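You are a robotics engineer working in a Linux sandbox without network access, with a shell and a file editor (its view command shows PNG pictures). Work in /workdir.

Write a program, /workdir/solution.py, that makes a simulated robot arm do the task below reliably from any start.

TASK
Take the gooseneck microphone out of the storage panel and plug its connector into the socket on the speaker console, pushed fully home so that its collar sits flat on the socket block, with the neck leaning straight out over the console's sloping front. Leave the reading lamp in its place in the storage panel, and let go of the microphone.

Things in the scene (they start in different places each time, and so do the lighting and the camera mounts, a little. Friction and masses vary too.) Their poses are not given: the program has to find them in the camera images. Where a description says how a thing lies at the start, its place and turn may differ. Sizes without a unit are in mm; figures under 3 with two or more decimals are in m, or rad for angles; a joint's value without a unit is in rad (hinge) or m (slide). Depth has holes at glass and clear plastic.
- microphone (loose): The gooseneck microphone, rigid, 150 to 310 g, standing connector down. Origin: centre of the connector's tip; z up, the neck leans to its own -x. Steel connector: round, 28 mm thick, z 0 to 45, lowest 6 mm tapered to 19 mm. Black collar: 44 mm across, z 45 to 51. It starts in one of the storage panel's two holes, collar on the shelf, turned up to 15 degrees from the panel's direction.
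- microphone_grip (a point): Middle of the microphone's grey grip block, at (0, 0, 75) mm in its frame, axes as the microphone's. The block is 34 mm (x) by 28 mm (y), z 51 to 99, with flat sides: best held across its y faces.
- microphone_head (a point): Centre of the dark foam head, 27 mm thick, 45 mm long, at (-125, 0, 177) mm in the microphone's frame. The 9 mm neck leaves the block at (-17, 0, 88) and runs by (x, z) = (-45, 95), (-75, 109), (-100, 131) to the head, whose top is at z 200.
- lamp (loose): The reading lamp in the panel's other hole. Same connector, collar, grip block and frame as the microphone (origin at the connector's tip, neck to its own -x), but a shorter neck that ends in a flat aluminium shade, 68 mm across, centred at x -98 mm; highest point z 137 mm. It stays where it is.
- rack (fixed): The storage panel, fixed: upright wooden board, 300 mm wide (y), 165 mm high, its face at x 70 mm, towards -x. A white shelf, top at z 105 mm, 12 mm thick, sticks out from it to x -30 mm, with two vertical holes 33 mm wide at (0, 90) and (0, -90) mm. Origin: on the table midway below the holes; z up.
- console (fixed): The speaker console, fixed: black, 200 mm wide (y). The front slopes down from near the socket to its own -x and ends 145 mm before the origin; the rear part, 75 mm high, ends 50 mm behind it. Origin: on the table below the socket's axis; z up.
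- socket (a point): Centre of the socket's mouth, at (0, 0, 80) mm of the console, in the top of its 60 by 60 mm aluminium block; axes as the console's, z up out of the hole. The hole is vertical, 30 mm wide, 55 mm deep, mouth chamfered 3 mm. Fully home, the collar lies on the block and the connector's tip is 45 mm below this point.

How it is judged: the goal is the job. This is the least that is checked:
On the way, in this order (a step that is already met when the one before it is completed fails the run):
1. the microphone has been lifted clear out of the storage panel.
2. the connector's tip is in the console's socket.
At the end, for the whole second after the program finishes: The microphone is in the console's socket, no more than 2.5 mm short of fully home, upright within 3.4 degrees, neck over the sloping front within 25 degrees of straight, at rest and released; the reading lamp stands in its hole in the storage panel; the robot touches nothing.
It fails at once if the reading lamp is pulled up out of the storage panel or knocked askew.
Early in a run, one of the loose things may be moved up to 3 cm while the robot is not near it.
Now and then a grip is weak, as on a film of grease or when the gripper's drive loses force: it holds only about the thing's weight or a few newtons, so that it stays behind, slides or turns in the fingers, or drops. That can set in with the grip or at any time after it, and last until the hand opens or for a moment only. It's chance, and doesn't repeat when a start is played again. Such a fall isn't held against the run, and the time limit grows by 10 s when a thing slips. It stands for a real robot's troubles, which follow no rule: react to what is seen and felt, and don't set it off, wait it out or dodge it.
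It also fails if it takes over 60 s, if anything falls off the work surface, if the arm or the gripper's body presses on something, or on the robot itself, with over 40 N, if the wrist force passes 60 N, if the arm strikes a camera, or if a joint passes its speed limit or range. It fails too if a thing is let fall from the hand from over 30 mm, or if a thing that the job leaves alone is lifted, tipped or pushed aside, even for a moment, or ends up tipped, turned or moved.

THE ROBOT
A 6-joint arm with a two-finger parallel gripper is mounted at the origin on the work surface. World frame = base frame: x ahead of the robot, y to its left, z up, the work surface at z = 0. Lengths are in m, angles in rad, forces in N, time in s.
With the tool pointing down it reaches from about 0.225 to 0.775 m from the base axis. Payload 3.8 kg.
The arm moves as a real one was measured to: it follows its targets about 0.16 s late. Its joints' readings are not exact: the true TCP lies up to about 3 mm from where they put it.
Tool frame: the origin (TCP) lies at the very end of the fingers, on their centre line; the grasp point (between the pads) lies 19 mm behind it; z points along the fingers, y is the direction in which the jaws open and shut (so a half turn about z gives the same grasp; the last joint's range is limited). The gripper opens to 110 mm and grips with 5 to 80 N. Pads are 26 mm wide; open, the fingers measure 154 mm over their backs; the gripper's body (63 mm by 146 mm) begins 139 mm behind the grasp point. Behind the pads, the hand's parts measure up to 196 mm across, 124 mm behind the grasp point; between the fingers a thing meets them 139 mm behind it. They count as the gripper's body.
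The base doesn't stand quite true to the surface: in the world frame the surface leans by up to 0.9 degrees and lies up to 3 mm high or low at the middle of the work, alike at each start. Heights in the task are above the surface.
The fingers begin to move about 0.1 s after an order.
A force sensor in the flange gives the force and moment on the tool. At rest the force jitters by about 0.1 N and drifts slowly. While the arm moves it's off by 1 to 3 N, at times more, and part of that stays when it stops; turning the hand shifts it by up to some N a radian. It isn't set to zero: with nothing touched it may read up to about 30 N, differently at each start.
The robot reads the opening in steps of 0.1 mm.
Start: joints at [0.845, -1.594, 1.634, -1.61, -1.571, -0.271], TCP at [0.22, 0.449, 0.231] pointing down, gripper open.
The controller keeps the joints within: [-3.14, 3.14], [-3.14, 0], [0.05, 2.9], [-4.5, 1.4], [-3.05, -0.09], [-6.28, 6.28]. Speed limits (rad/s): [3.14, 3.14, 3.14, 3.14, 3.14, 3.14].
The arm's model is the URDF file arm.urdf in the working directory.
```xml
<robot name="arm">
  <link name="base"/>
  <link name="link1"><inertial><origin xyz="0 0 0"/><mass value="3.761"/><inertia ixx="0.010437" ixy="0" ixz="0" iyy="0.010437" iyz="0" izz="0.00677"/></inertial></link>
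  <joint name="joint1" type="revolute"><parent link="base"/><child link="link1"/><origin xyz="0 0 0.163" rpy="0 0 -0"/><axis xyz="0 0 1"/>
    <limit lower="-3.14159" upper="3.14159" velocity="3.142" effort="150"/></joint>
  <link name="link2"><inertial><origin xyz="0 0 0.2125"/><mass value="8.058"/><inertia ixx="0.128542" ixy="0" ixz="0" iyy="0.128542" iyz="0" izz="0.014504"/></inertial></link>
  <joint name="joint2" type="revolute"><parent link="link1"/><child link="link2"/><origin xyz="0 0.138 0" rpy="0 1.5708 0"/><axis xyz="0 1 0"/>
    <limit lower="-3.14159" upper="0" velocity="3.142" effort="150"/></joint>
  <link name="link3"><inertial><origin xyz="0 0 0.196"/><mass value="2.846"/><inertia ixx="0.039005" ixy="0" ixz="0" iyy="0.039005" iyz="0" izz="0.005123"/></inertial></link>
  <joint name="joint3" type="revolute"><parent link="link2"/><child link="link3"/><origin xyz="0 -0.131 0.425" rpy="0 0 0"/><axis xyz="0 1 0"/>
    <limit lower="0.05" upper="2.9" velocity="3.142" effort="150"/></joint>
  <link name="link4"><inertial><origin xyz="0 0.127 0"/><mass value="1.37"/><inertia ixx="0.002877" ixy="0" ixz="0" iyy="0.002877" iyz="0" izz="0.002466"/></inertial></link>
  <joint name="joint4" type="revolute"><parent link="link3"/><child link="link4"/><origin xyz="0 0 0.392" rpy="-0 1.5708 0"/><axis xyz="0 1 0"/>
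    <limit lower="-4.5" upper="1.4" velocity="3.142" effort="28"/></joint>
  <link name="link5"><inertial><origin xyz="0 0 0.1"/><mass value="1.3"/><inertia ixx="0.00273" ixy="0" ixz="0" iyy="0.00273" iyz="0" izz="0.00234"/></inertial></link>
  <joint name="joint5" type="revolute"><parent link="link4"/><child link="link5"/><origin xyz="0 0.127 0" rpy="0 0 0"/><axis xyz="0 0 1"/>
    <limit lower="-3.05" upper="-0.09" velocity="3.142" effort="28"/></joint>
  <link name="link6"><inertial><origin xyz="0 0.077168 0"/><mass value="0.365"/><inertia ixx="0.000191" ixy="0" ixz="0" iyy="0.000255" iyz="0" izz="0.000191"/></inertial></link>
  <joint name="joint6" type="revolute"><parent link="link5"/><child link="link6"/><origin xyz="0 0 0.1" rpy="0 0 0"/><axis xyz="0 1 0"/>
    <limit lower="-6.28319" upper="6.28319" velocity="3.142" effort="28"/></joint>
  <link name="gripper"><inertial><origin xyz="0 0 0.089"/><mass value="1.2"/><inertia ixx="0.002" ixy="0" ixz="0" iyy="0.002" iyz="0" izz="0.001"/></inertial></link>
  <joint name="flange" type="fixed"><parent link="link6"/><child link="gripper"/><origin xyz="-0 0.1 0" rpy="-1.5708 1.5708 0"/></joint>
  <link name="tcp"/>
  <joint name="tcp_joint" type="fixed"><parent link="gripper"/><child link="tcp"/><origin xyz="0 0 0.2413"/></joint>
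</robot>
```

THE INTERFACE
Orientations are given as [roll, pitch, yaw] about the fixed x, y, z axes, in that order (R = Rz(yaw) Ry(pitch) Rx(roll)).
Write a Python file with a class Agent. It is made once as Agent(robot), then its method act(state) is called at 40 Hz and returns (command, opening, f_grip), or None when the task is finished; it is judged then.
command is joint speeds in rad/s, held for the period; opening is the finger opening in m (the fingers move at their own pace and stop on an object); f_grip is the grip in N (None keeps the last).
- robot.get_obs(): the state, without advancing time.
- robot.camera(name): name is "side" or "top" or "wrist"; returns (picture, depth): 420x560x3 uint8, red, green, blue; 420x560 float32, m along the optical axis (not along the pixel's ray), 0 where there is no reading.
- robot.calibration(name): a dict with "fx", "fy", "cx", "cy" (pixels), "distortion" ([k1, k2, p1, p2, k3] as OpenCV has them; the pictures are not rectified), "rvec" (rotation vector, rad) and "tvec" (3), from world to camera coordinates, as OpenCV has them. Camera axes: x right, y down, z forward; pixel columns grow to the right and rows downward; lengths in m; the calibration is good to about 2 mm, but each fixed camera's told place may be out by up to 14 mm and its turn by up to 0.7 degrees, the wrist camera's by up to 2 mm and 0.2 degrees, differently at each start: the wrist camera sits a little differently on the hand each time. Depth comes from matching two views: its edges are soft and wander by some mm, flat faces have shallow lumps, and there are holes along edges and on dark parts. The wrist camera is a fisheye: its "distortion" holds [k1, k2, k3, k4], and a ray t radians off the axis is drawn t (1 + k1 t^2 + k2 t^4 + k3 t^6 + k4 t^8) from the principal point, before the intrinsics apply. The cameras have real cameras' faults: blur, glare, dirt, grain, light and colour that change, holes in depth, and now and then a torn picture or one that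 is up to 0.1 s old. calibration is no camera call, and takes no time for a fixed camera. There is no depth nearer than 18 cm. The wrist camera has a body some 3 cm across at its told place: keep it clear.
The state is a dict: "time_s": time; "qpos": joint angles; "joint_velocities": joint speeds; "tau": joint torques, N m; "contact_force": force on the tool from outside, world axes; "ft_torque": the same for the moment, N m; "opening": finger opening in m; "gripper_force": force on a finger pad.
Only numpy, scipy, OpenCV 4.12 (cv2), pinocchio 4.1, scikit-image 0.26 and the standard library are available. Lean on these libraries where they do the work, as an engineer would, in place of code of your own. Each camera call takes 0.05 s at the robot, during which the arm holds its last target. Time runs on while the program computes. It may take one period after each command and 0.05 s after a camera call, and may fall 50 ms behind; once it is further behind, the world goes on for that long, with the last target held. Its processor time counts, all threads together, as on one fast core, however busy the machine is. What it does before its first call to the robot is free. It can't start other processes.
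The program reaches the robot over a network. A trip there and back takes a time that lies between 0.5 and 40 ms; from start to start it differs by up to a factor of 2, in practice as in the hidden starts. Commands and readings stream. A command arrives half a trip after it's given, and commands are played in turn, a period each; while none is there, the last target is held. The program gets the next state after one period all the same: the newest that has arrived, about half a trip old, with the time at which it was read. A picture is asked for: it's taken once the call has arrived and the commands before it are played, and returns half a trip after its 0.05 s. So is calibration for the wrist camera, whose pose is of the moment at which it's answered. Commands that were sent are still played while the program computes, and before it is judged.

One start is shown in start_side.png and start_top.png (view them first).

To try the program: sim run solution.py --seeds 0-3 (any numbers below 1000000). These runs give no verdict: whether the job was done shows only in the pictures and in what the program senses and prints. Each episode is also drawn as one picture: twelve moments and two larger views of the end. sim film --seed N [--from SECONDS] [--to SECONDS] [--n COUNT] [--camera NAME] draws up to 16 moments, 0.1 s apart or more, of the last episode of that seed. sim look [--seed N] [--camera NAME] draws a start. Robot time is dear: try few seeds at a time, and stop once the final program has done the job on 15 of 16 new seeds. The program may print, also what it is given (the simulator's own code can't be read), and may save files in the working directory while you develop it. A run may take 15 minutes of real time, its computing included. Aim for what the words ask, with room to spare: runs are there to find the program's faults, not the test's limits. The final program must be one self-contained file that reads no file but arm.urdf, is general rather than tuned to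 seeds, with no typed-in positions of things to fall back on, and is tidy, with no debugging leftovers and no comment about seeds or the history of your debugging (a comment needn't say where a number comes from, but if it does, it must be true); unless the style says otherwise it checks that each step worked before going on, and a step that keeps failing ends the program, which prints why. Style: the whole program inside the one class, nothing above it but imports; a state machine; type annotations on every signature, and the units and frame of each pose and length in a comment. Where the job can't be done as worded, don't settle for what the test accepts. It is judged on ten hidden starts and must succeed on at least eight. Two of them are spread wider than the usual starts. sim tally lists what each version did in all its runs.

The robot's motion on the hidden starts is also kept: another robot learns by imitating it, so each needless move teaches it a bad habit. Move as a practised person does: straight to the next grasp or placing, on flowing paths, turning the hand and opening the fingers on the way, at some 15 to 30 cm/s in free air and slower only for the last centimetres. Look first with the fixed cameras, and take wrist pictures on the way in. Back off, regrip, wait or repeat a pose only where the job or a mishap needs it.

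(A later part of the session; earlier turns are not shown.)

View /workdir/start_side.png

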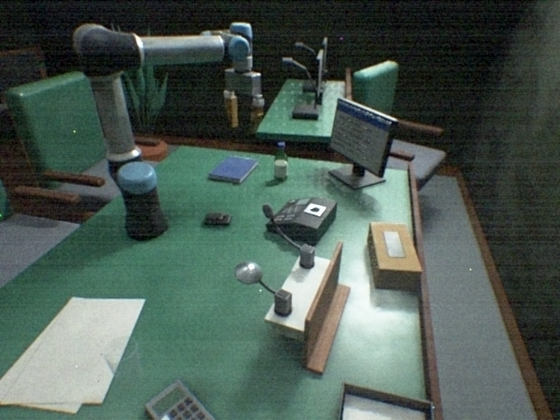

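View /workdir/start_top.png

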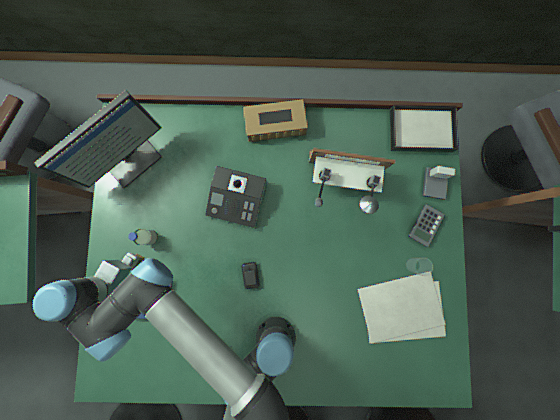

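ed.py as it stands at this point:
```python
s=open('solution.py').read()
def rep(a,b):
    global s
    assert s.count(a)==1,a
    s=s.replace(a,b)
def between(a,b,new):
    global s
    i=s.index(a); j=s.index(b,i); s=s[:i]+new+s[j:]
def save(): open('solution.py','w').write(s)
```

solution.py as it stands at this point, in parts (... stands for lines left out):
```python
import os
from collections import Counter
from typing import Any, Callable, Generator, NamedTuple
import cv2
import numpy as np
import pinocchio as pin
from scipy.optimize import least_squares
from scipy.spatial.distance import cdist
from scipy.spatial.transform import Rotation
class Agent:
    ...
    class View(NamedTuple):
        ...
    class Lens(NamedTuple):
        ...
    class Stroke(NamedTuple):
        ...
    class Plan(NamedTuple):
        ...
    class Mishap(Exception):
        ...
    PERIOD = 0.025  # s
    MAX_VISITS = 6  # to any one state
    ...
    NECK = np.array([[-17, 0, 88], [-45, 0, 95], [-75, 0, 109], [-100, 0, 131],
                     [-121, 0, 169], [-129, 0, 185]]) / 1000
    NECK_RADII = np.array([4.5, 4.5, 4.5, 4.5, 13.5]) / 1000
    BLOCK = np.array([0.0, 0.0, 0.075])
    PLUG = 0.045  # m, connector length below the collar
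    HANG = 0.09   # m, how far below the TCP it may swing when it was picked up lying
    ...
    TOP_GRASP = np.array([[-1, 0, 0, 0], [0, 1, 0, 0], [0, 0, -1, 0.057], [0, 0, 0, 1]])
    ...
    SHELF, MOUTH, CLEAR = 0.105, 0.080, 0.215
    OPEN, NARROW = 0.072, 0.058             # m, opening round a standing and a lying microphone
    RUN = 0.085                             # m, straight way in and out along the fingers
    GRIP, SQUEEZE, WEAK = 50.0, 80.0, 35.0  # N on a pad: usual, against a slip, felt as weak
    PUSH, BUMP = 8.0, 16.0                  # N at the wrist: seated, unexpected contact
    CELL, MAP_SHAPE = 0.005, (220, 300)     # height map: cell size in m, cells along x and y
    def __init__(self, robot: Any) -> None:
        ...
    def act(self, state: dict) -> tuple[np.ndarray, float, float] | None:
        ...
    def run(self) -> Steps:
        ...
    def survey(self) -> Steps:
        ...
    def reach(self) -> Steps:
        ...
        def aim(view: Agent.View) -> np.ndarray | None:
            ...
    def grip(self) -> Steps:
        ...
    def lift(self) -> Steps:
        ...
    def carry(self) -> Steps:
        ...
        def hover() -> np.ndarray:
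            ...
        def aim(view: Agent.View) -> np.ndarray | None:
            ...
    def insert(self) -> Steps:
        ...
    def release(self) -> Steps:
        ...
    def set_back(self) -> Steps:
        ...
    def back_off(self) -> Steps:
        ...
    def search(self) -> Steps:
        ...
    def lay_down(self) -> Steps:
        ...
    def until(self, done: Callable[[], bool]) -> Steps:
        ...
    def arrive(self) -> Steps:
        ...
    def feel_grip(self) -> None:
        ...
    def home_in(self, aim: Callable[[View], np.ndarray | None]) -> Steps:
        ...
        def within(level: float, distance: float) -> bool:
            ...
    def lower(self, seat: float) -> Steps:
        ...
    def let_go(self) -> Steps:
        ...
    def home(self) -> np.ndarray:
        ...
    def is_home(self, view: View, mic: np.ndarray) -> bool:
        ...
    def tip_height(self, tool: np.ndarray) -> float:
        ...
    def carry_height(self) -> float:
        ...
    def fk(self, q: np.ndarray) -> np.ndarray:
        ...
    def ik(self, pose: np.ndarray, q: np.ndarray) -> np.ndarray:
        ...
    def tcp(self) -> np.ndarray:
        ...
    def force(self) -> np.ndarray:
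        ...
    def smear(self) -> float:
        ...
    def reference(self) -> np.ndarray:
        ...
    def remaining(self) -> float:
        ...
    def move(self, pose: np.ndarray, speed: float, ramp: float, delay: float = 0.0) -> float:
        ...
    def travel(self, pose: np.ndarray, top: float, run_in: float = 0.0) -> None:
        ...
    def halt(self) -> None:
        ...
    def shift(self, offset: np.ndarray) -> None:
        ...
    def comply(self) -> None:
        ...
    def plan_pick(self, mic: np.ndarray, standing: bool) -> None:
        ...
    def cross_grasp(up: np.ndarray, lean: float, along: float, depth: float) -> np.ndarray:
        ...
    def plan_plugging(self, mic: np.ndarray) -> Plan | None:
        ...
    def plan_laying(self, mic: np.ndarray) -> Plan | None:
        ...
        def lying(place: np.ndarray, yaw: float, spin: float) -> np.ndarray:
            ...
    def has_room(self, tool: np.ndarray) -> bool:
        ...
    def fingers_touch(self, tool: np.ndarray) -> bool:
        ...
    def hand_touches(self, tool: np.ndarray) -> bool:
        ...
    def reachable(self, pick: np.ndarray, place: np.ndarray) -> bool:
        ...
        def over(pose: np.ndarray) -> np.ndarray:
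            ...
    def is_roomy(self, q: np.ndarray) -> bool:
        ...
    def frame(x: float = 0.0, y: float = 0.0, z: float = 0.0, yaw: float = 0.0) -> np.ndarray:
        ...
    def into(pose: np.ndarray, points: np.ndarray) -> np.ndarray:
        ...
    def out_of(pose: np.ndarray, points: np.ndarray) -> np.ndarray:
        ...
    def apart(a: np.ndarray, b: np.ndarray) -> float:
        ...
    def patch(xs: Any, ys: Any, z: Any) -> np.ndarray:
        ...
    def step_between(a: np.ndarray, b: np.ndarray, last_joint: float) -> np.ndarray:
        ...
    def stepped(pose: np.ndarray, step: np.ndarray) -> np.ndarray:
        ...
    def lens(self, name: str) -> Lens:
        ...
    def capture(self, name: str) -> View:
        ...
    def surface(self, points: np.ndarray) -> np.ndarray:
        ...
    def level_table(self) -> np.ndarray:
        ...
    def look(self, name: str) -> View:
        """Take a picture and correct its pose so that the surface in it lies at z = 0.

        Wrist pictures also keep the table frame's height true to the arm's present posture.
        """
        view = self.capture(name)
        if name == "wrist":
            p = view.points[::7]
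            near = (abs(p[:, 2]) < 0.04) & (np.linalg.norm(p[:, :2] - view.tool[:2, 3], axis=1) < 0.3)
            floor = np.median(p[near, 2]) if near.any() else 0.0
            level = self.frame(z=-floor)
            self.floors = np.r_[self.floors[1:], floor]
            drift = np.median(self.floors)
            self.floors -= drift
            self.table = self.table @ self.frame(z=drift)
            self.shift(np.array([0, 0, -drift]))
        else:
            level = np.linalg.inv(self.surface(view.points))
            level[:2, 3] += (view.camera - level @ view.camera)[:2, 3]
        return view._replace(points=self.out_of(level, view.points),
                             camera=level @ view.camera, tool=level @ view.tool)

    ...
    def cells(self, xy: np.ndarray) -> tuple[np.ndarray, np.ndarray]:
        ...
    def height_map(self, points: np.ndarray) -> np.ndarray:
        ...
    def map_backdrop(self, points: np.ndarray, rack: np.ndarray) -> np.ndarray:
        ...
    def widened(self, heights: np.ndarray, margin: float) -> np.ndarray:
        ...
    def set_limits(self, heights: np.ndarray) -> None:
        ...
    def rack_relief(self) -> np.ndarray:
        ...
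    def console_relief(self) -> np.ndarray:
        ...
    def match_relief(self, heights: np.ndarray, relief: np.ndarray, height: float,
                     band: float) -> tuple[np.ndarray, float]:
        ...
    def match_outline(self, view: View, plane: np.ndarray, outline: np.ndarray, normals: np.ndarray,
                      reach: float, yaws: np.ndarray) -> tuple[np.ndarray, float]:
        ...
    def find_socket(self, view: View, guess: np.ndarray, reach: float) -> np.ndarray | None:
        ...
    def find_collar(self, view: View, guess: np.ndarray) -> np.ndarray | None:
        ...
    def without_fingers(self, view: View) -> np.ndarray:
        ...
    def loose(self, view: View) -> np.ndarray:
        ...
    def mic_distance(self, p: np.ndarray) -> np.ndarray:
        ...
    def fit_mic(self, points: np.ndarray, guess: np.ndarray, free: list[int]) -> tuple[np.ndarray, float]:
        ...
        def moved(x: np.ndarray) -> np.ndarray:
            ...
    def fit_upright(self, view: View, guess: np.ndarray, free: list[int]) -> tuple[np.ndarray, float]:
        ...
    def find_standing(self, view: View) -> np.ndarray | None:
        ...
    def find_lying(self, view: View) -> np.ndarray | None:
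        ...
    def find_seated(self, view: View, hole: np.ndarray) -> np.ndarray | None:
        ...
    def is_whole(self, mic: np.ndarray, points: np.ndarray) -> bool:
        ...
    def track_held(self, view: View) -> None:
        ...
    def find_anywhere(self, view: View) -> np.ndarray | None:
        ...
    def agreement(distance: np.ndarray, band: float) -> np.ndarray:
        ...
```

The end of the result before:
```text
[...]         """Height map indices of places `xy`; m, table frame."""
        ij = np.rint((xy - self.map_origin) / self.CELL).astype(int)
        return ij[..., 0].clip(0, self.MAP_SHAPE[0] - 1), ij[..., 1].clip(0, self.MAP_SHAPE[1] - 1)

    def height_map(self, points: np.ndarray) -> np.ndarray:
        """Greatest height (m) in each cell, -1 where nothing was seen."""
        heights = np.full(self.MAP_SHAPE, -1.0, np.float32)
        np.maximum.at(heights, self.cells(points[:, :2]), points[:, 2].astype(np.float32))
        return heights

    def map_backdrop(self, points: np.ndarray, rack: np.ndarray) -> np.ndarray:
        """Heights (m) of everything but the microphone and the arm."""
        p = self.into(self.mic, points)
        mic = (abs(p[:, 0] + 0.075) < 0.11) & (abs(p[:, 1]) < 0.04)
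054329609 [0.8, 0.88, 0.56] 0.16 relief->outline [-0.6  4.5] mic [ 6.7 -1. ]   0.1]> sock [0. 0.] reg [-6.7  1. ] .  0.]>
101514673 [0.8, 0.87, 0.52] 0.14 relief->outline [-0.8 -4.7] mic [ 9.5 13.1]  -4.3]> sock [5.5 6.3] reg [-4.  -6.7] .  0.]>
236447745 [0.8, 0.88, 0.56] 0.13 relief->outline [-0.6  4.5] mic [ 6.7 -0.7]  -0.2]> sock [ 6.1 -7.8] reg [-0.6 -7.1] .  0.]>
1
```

```bash
cd /workdir; python3 - <<'E'
from ed import *
rep("self.floors = np.r_[self.floors[1:], floor]","self.floors = np.r_[self.floors[1:], np.clip(floor, -0.004, 0.004)]  # more means a stale picture")
save()
E
sim run solution.py --seeds 1000-1007
```

```text
seed 1000: ran (11.32 s, 0.23 s of it while the program computed)
  peaks (forces smoothed over 0.04 s; joint_speed as a share of its limit): {'wrist_N': 13.28, 'joint_speed': 0.18}
  printed:
    The microphone is plugged in.
seed 1001: ran (11.82 s, 0.32 s of it while the program computed)
  peaks (forces smoothed over 0.04 s; joint_speed as a share of its limit): {'wrist_N': 14.01, 'joint_speed': 0.19}
  printed:
    The microphone is plugged in.
seed 1002: ran (12.0 s, 0.24 s of it while the program computed)
  peaks (forces smoothed over 0.04 s; joint_speed as a share of its limit): {'wrist_N': 12.6, 'joint_speed': 0.23}
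  printed:
    The microphone is plugged in.
seed 1003: ran (11.7 s, 0.17 s of it while the program computed)
  peaks (forces smoothed over 0.04 s; joint_speed as a share of its limit): {'wrist_N': 10.9, 'joint_speed': 0.18}
  printed:
    The microphone is plugged in.
seed 1004: ran (12.27 s, 0.16 s of it while the program computed)
  peaks (forces smoothed over 0.04 s; joint_speed as a share of its limit): {'wrist_N': 10.51, 'joint_speed': 0.22}
  printed:
    The microphone is plugged in.
seed 1005: ran (11.92 s, 0.16 s of it while the program computed)
  peaks (forces smoothed over 0.04 s; joint_speed as a share of its limit): {'wrist_N': 10.58, 'joint_speed': 0.23}
  printed:
    The microphone is plugged in.
seed 1006: ran (11.46 s, 0.23 s of it while the program computed)
  peaks (forces smoothed over 0.04 s; joint_speed as a share of its limit): {'wrist_N': 15.15, 'joint_speed': 0.19}
  printed:
    The microphone is plugged in.
seed 1007: ran (12.55 s, 0.17 s of it while the program computed)
  peaks (forces smoothed over 0.04 s; joint_speed as a share of its limit): {'wrist_N': 11.89, 'joint_speed': 0.23}
  printed:
    The microphone is plugged in.
seed 1000 drawn, picture: /workdir/pics/film_66_1000.png
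seed 1001 drawn, picture: /workdir/pics/film_66_1001.png
seed 1002 drawn, picture: /workdir/pics/film_66_1002.png
seed 1003 drawn, picture: /workdir/pics/film_66_1003.png
seed 1004 drawn, picture: /workdir/pics/film_66_1004.png
seed 1005 drawn, picture: /workdir/pics/film_66_1005.png
seed 1006 drawn, picture: /workdir/pics/film_66_1006.png
seed 1007 drawn, picture: /workdir/pics/film_66_1007.png
8 run
```

```bash
cd /workdir; sim run solution.py --seeds 1008-1015 | grep -v drawn; python3 - <<'E'
import cv2,glob,numpy as np
ims=[]
for s in range(1000,1016):
    i=cv2.imread(glob.glob(f'pics/film_*_{s}.png')[0]); a=i[800:990,190:410]; b=i[780:1000,700:1090]
    t=np.hstack([cv2.resize(a,(255,220)),b]); cv2.putText(t,str(s),(3,15),0,.5,(0,255,255)); ims.append(t)
ims+=[ims[0]*0]*2
cv2.imwrite('o.png',np.vstack([np.hstack(ims[i:i+3]) for i in range(0,18,3)]))
E
```

View /workdir/o.png

```text
seed 1008: ran (16.62 s, 0.22 s of it while the program computed)
  peaks (forces smoothed over 0.04 s; joint_speed as a share of its limit): {'wrist_N': 10.89, 'joint_speed': 0.27}
  printed:
    4.8 s: the grip went weak
    5.1 s: the microphone slipped out of the fingers
    The microphone is plugged in.
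seed 1009: ran (11.07 s, 0.21 s of it while the program computed)
  peaks (forces smoothed over 0.04 s; joint_speed as a share of its limit): {'wrist_N': 9.2, 'joint_speed': 0.19}
  printed:
    The microphone is plugged in.
seed 1010: ran (11.53 s, 0.15 s of it while the program computed)
  peaks (forces smoothed over 0.04 s; joint_speed as a share of its limit): {'wrist_N': 10.15, 'joint_speed': 0.19}
  printed:
    The microphone is plugged in.
seed 1011: ran (13.1 s, 0.17 s of it while the program computed)
  peaks (forces smoothed over 0.04 s; joint_speed as a share of its limit): {'wrist_N': 9.2, 'joint_speed': 0.25}
  printed:
    The microphone is plugged in.
seed 1012: ran (11.69 s, 0.16 s of it while the program computed)
  peaks (forces smoothed over 0.04 s; joint_speed as a share of its limit): {'wrist_N': 11.41, 'joint_speed': 0.19}
  printed:
    The microphone is plugged in.
seed 1013: ran (12.12 s, 0.19 s of it while the program computed)
  peaks (forces smoothed over 0.04 s; joint_speed as a share of its limit): {'wrist_N': 10.5, 'joint_speed': 0.18}
  printed:
    The microphone is plugged in.
seed 1014: ran (14.14 s, 0.21 s of it while the program computed)
  peaks (forces smoothed over 0.04 s; joint_speed as a share of its limit): {'wrist_N': 11.26, 'joint_speed': 0.21}
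  printed:
    5.2 s: the grip went weak
    The microphone is plugged in.
seed 1015: ran (11.12 s, 0.17 s of it while the program computed)
  peaks (forces smoothed over 0.04 s; joint_speed as a share of its limit): {'wrist_N': 11.24, 'joint_speed': 0.25}
  printed:
    The microphone is plugged in.
8 run
```

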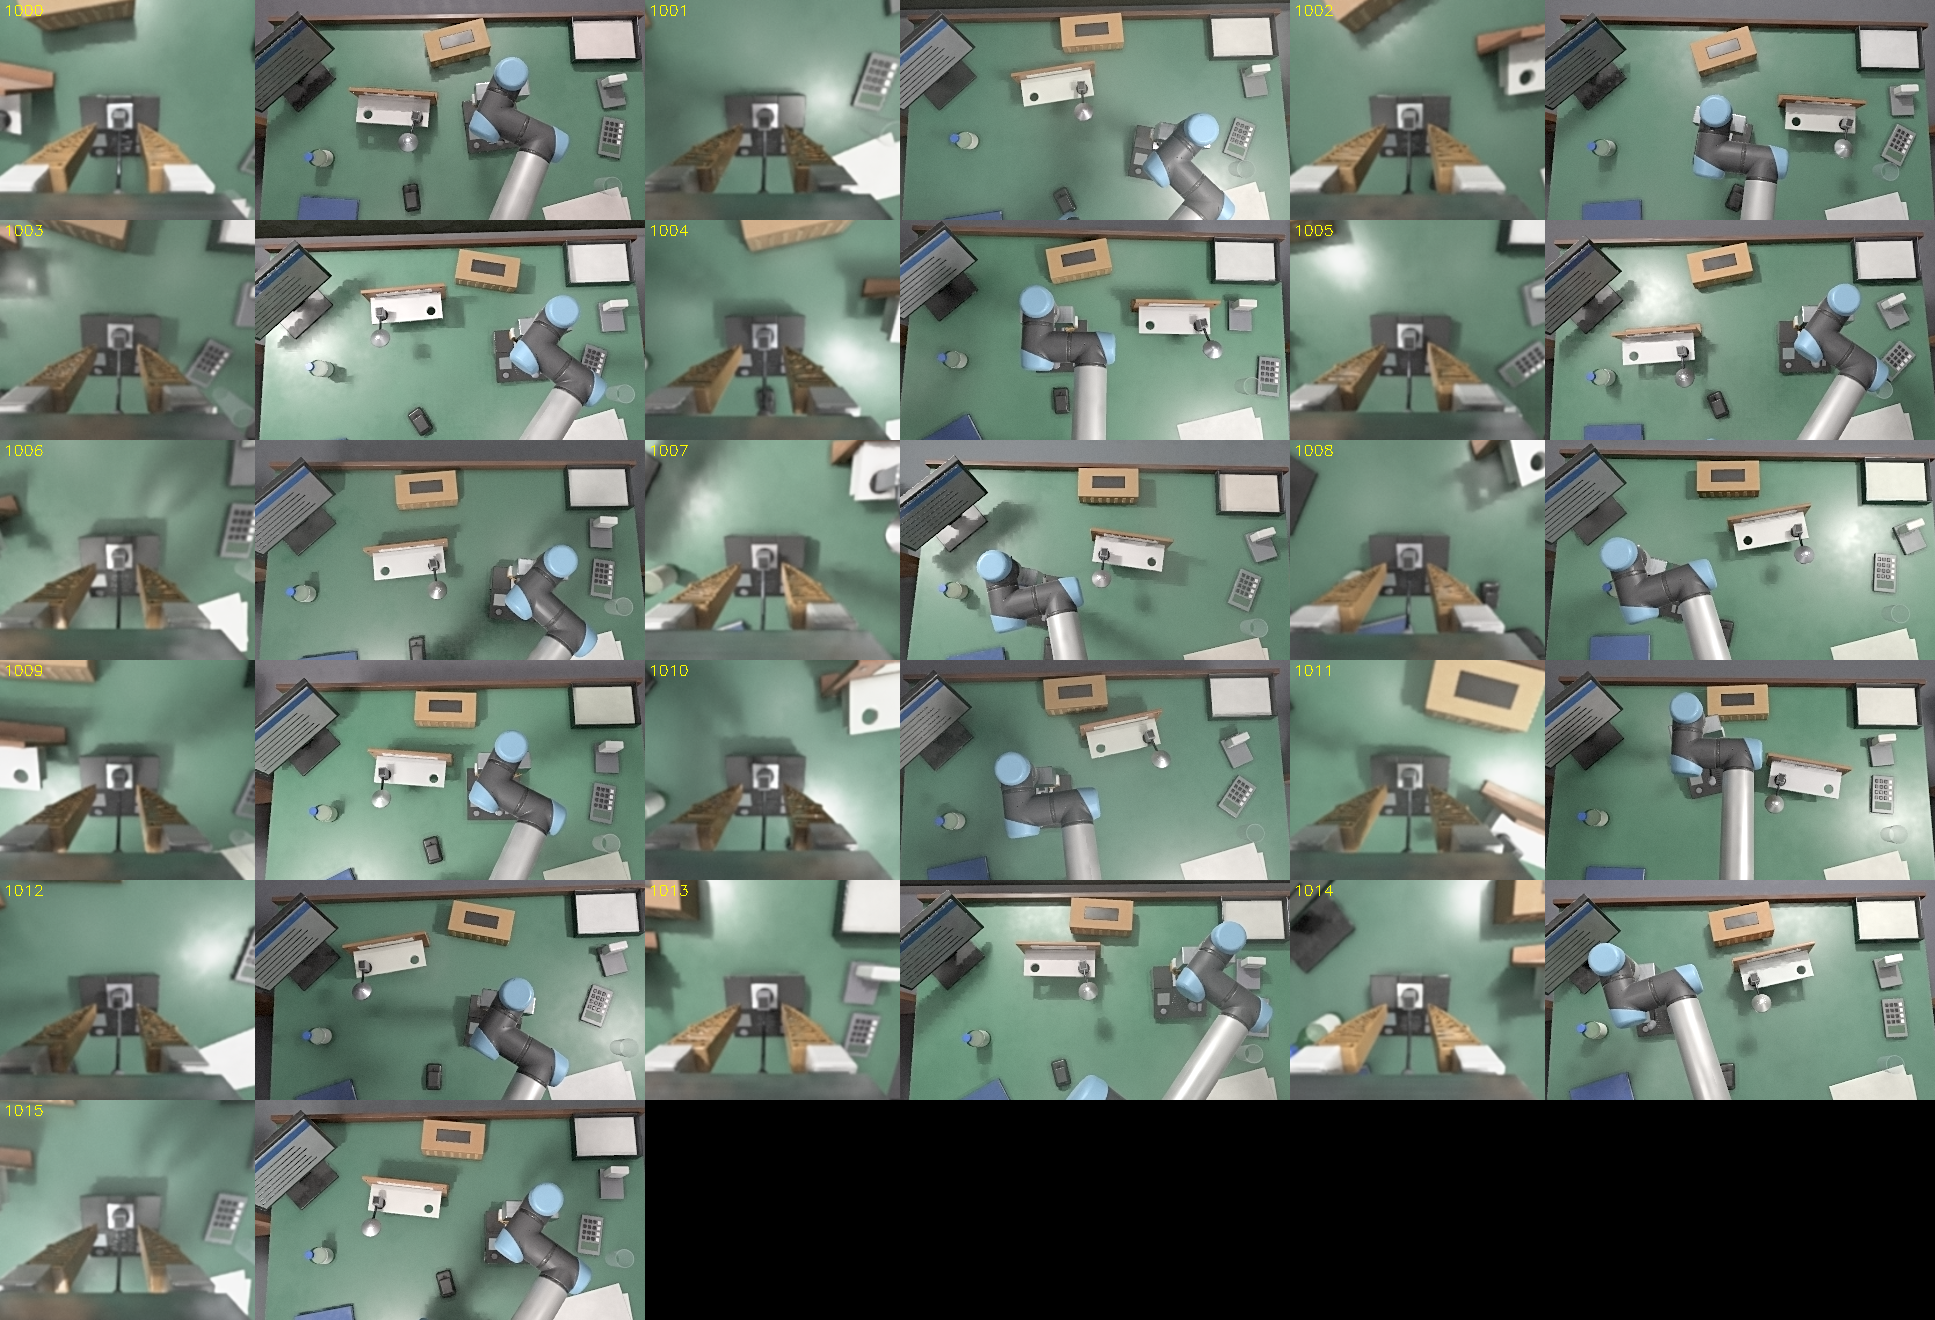

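```bash
cd /workdir; sim film --seed 1008 --from 4.6 --to 9 --n 8 --camera wrist; sim tally | tail -30; python3 - <<'E'
import ast
t=ast.parse(open('solution.py').read())
print([type(n).__name__ for n in t.body])
print('unannotated:',[f.name for f in ast.walk(t) if isinstance(f,ast.FunctionDef) and (f.returns is None or any(a.annotation is None and a.arg!='self' for a in f.args.args))])
E
grep -niE 'seed|debug|note\(|pickle' solution.py; mkdir -p dev; mv data b*.png o*.png dev/; for f in *.py; do [ $f = solution.py ] || mv $f dev/; done; rm -rf __pycache__; ls; cp $(ls -t pics/part_*_1008.png | head -1) dev/last.png
```

View /workdir/dev/last.png

```text
picture: /workdir/pics/part_2_1008.png
versions 1-5: 25 runs
version 6, devdrop.py: 2 runs, on seeds 12-13; peak wrist force 31 N, highest fall 112 mm, largest shift of a thing to be left alone 6 mm
version 7, dev.py: 8 runs, on seeds 14-21; peak wrist force 11 N, highest fall 0 mm, largest shift of a thing to be left alone 0 mm
version 8, devdrop.py: 4 runs, on seeds 22-25; peak wrist force 9 N, highest fall 154 mm, largest shift of a thing to be left alone 37 mm
version 9, devdrop.py: 4 runs, on seeds 22-25; peak wrist force 4 N, highest fall 170 mm, largest shift of a thing to be left alone 97 mm
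version 10, devdrop.py: 3 runs, on seeds 23-25; peak wrist force 31 N, highest fall 163 mm, largest shift of a thing to be left alone 0 mm
version 11, devdrop.py: 3 runs, on seeds 25-27; peak wrist force 13 N, highest fall 187 mm, largest shift of a thing to be left alone 0 mm
version 12, devdrop.py: 2 runs, on seeds 22,25; peak wrist force 13 N, highest fall 156 mm, largest shift of a thing to be left alone 0 mm
version 13, devdrop.py: 1 runs, on seeds 25; peak wrist force 10 N, highest fall 200 mm, largest shift of a thing to be left alone 0 mm
version 14, devdrop3.py: 1 runs, on seeds 28; peak wrist force 11 N, highest fall 0 mm, largest shift of a thing to be left alone 0 mm
version 15, devdrop.py: 2 runs, on seeds 29-30; peak wrist force 48 N, highest fall 186 mm, largest shift of a thing to be left alone 0 mm
version 16, devdrop.py: 3 runs, on seeds 29,31-32; peak wrist force 10 N, highest fall 171 mm, largest shift of a thing to be left alone 0 mm
version 17, solution.py as it stands: 16 runs, on seeds 1000-1015; peak wrist force 15 N, highest fall 6 mm, largest shift of a thing to be left alone 0 mm
['Import', 'ImportFrom', 'ImportFrom', 'Import', 'Import', 'Import', 'ImportFrom', 'ImportFrom', 'ImportFrom', 'ClassDef']
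unannotated: []
arm.urdf
dev
pics
solution.py
start_side.png
start_top.png
```

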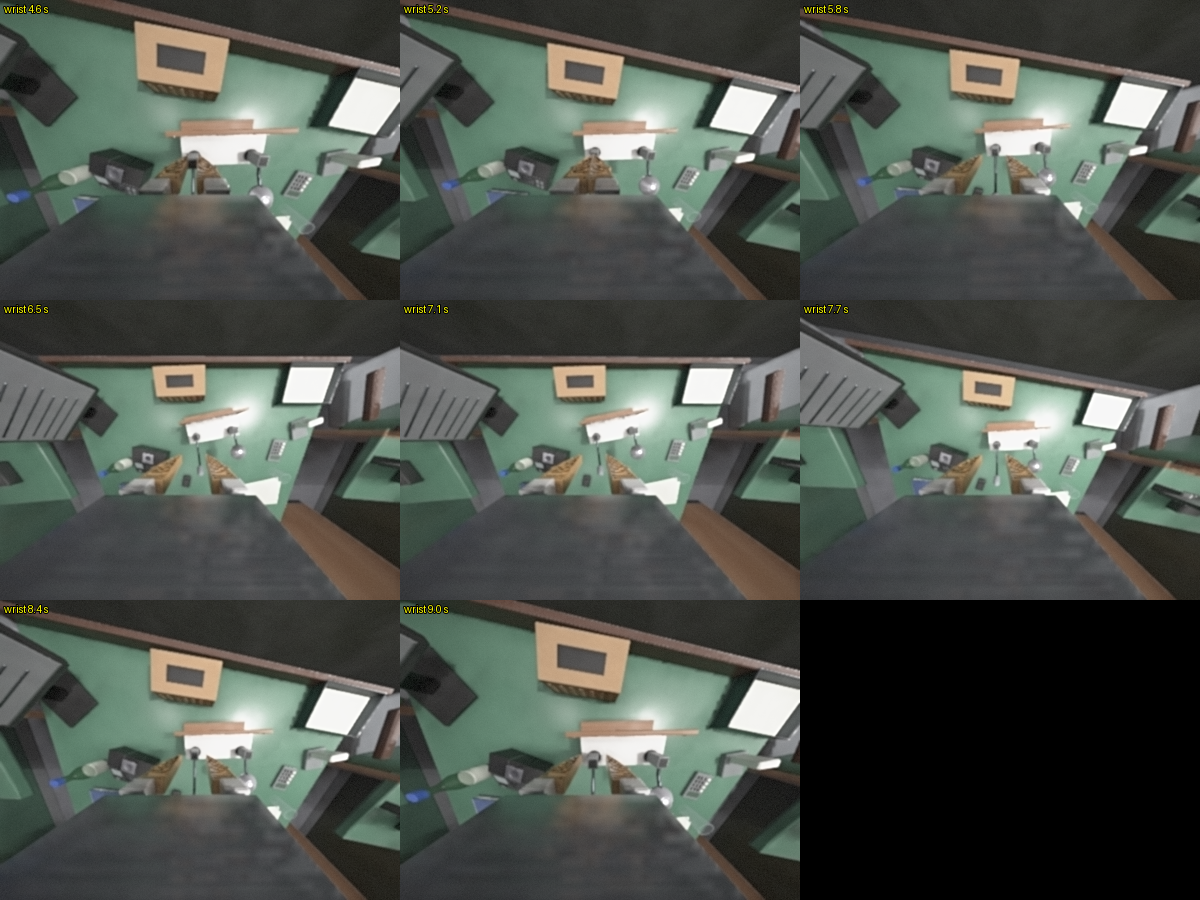

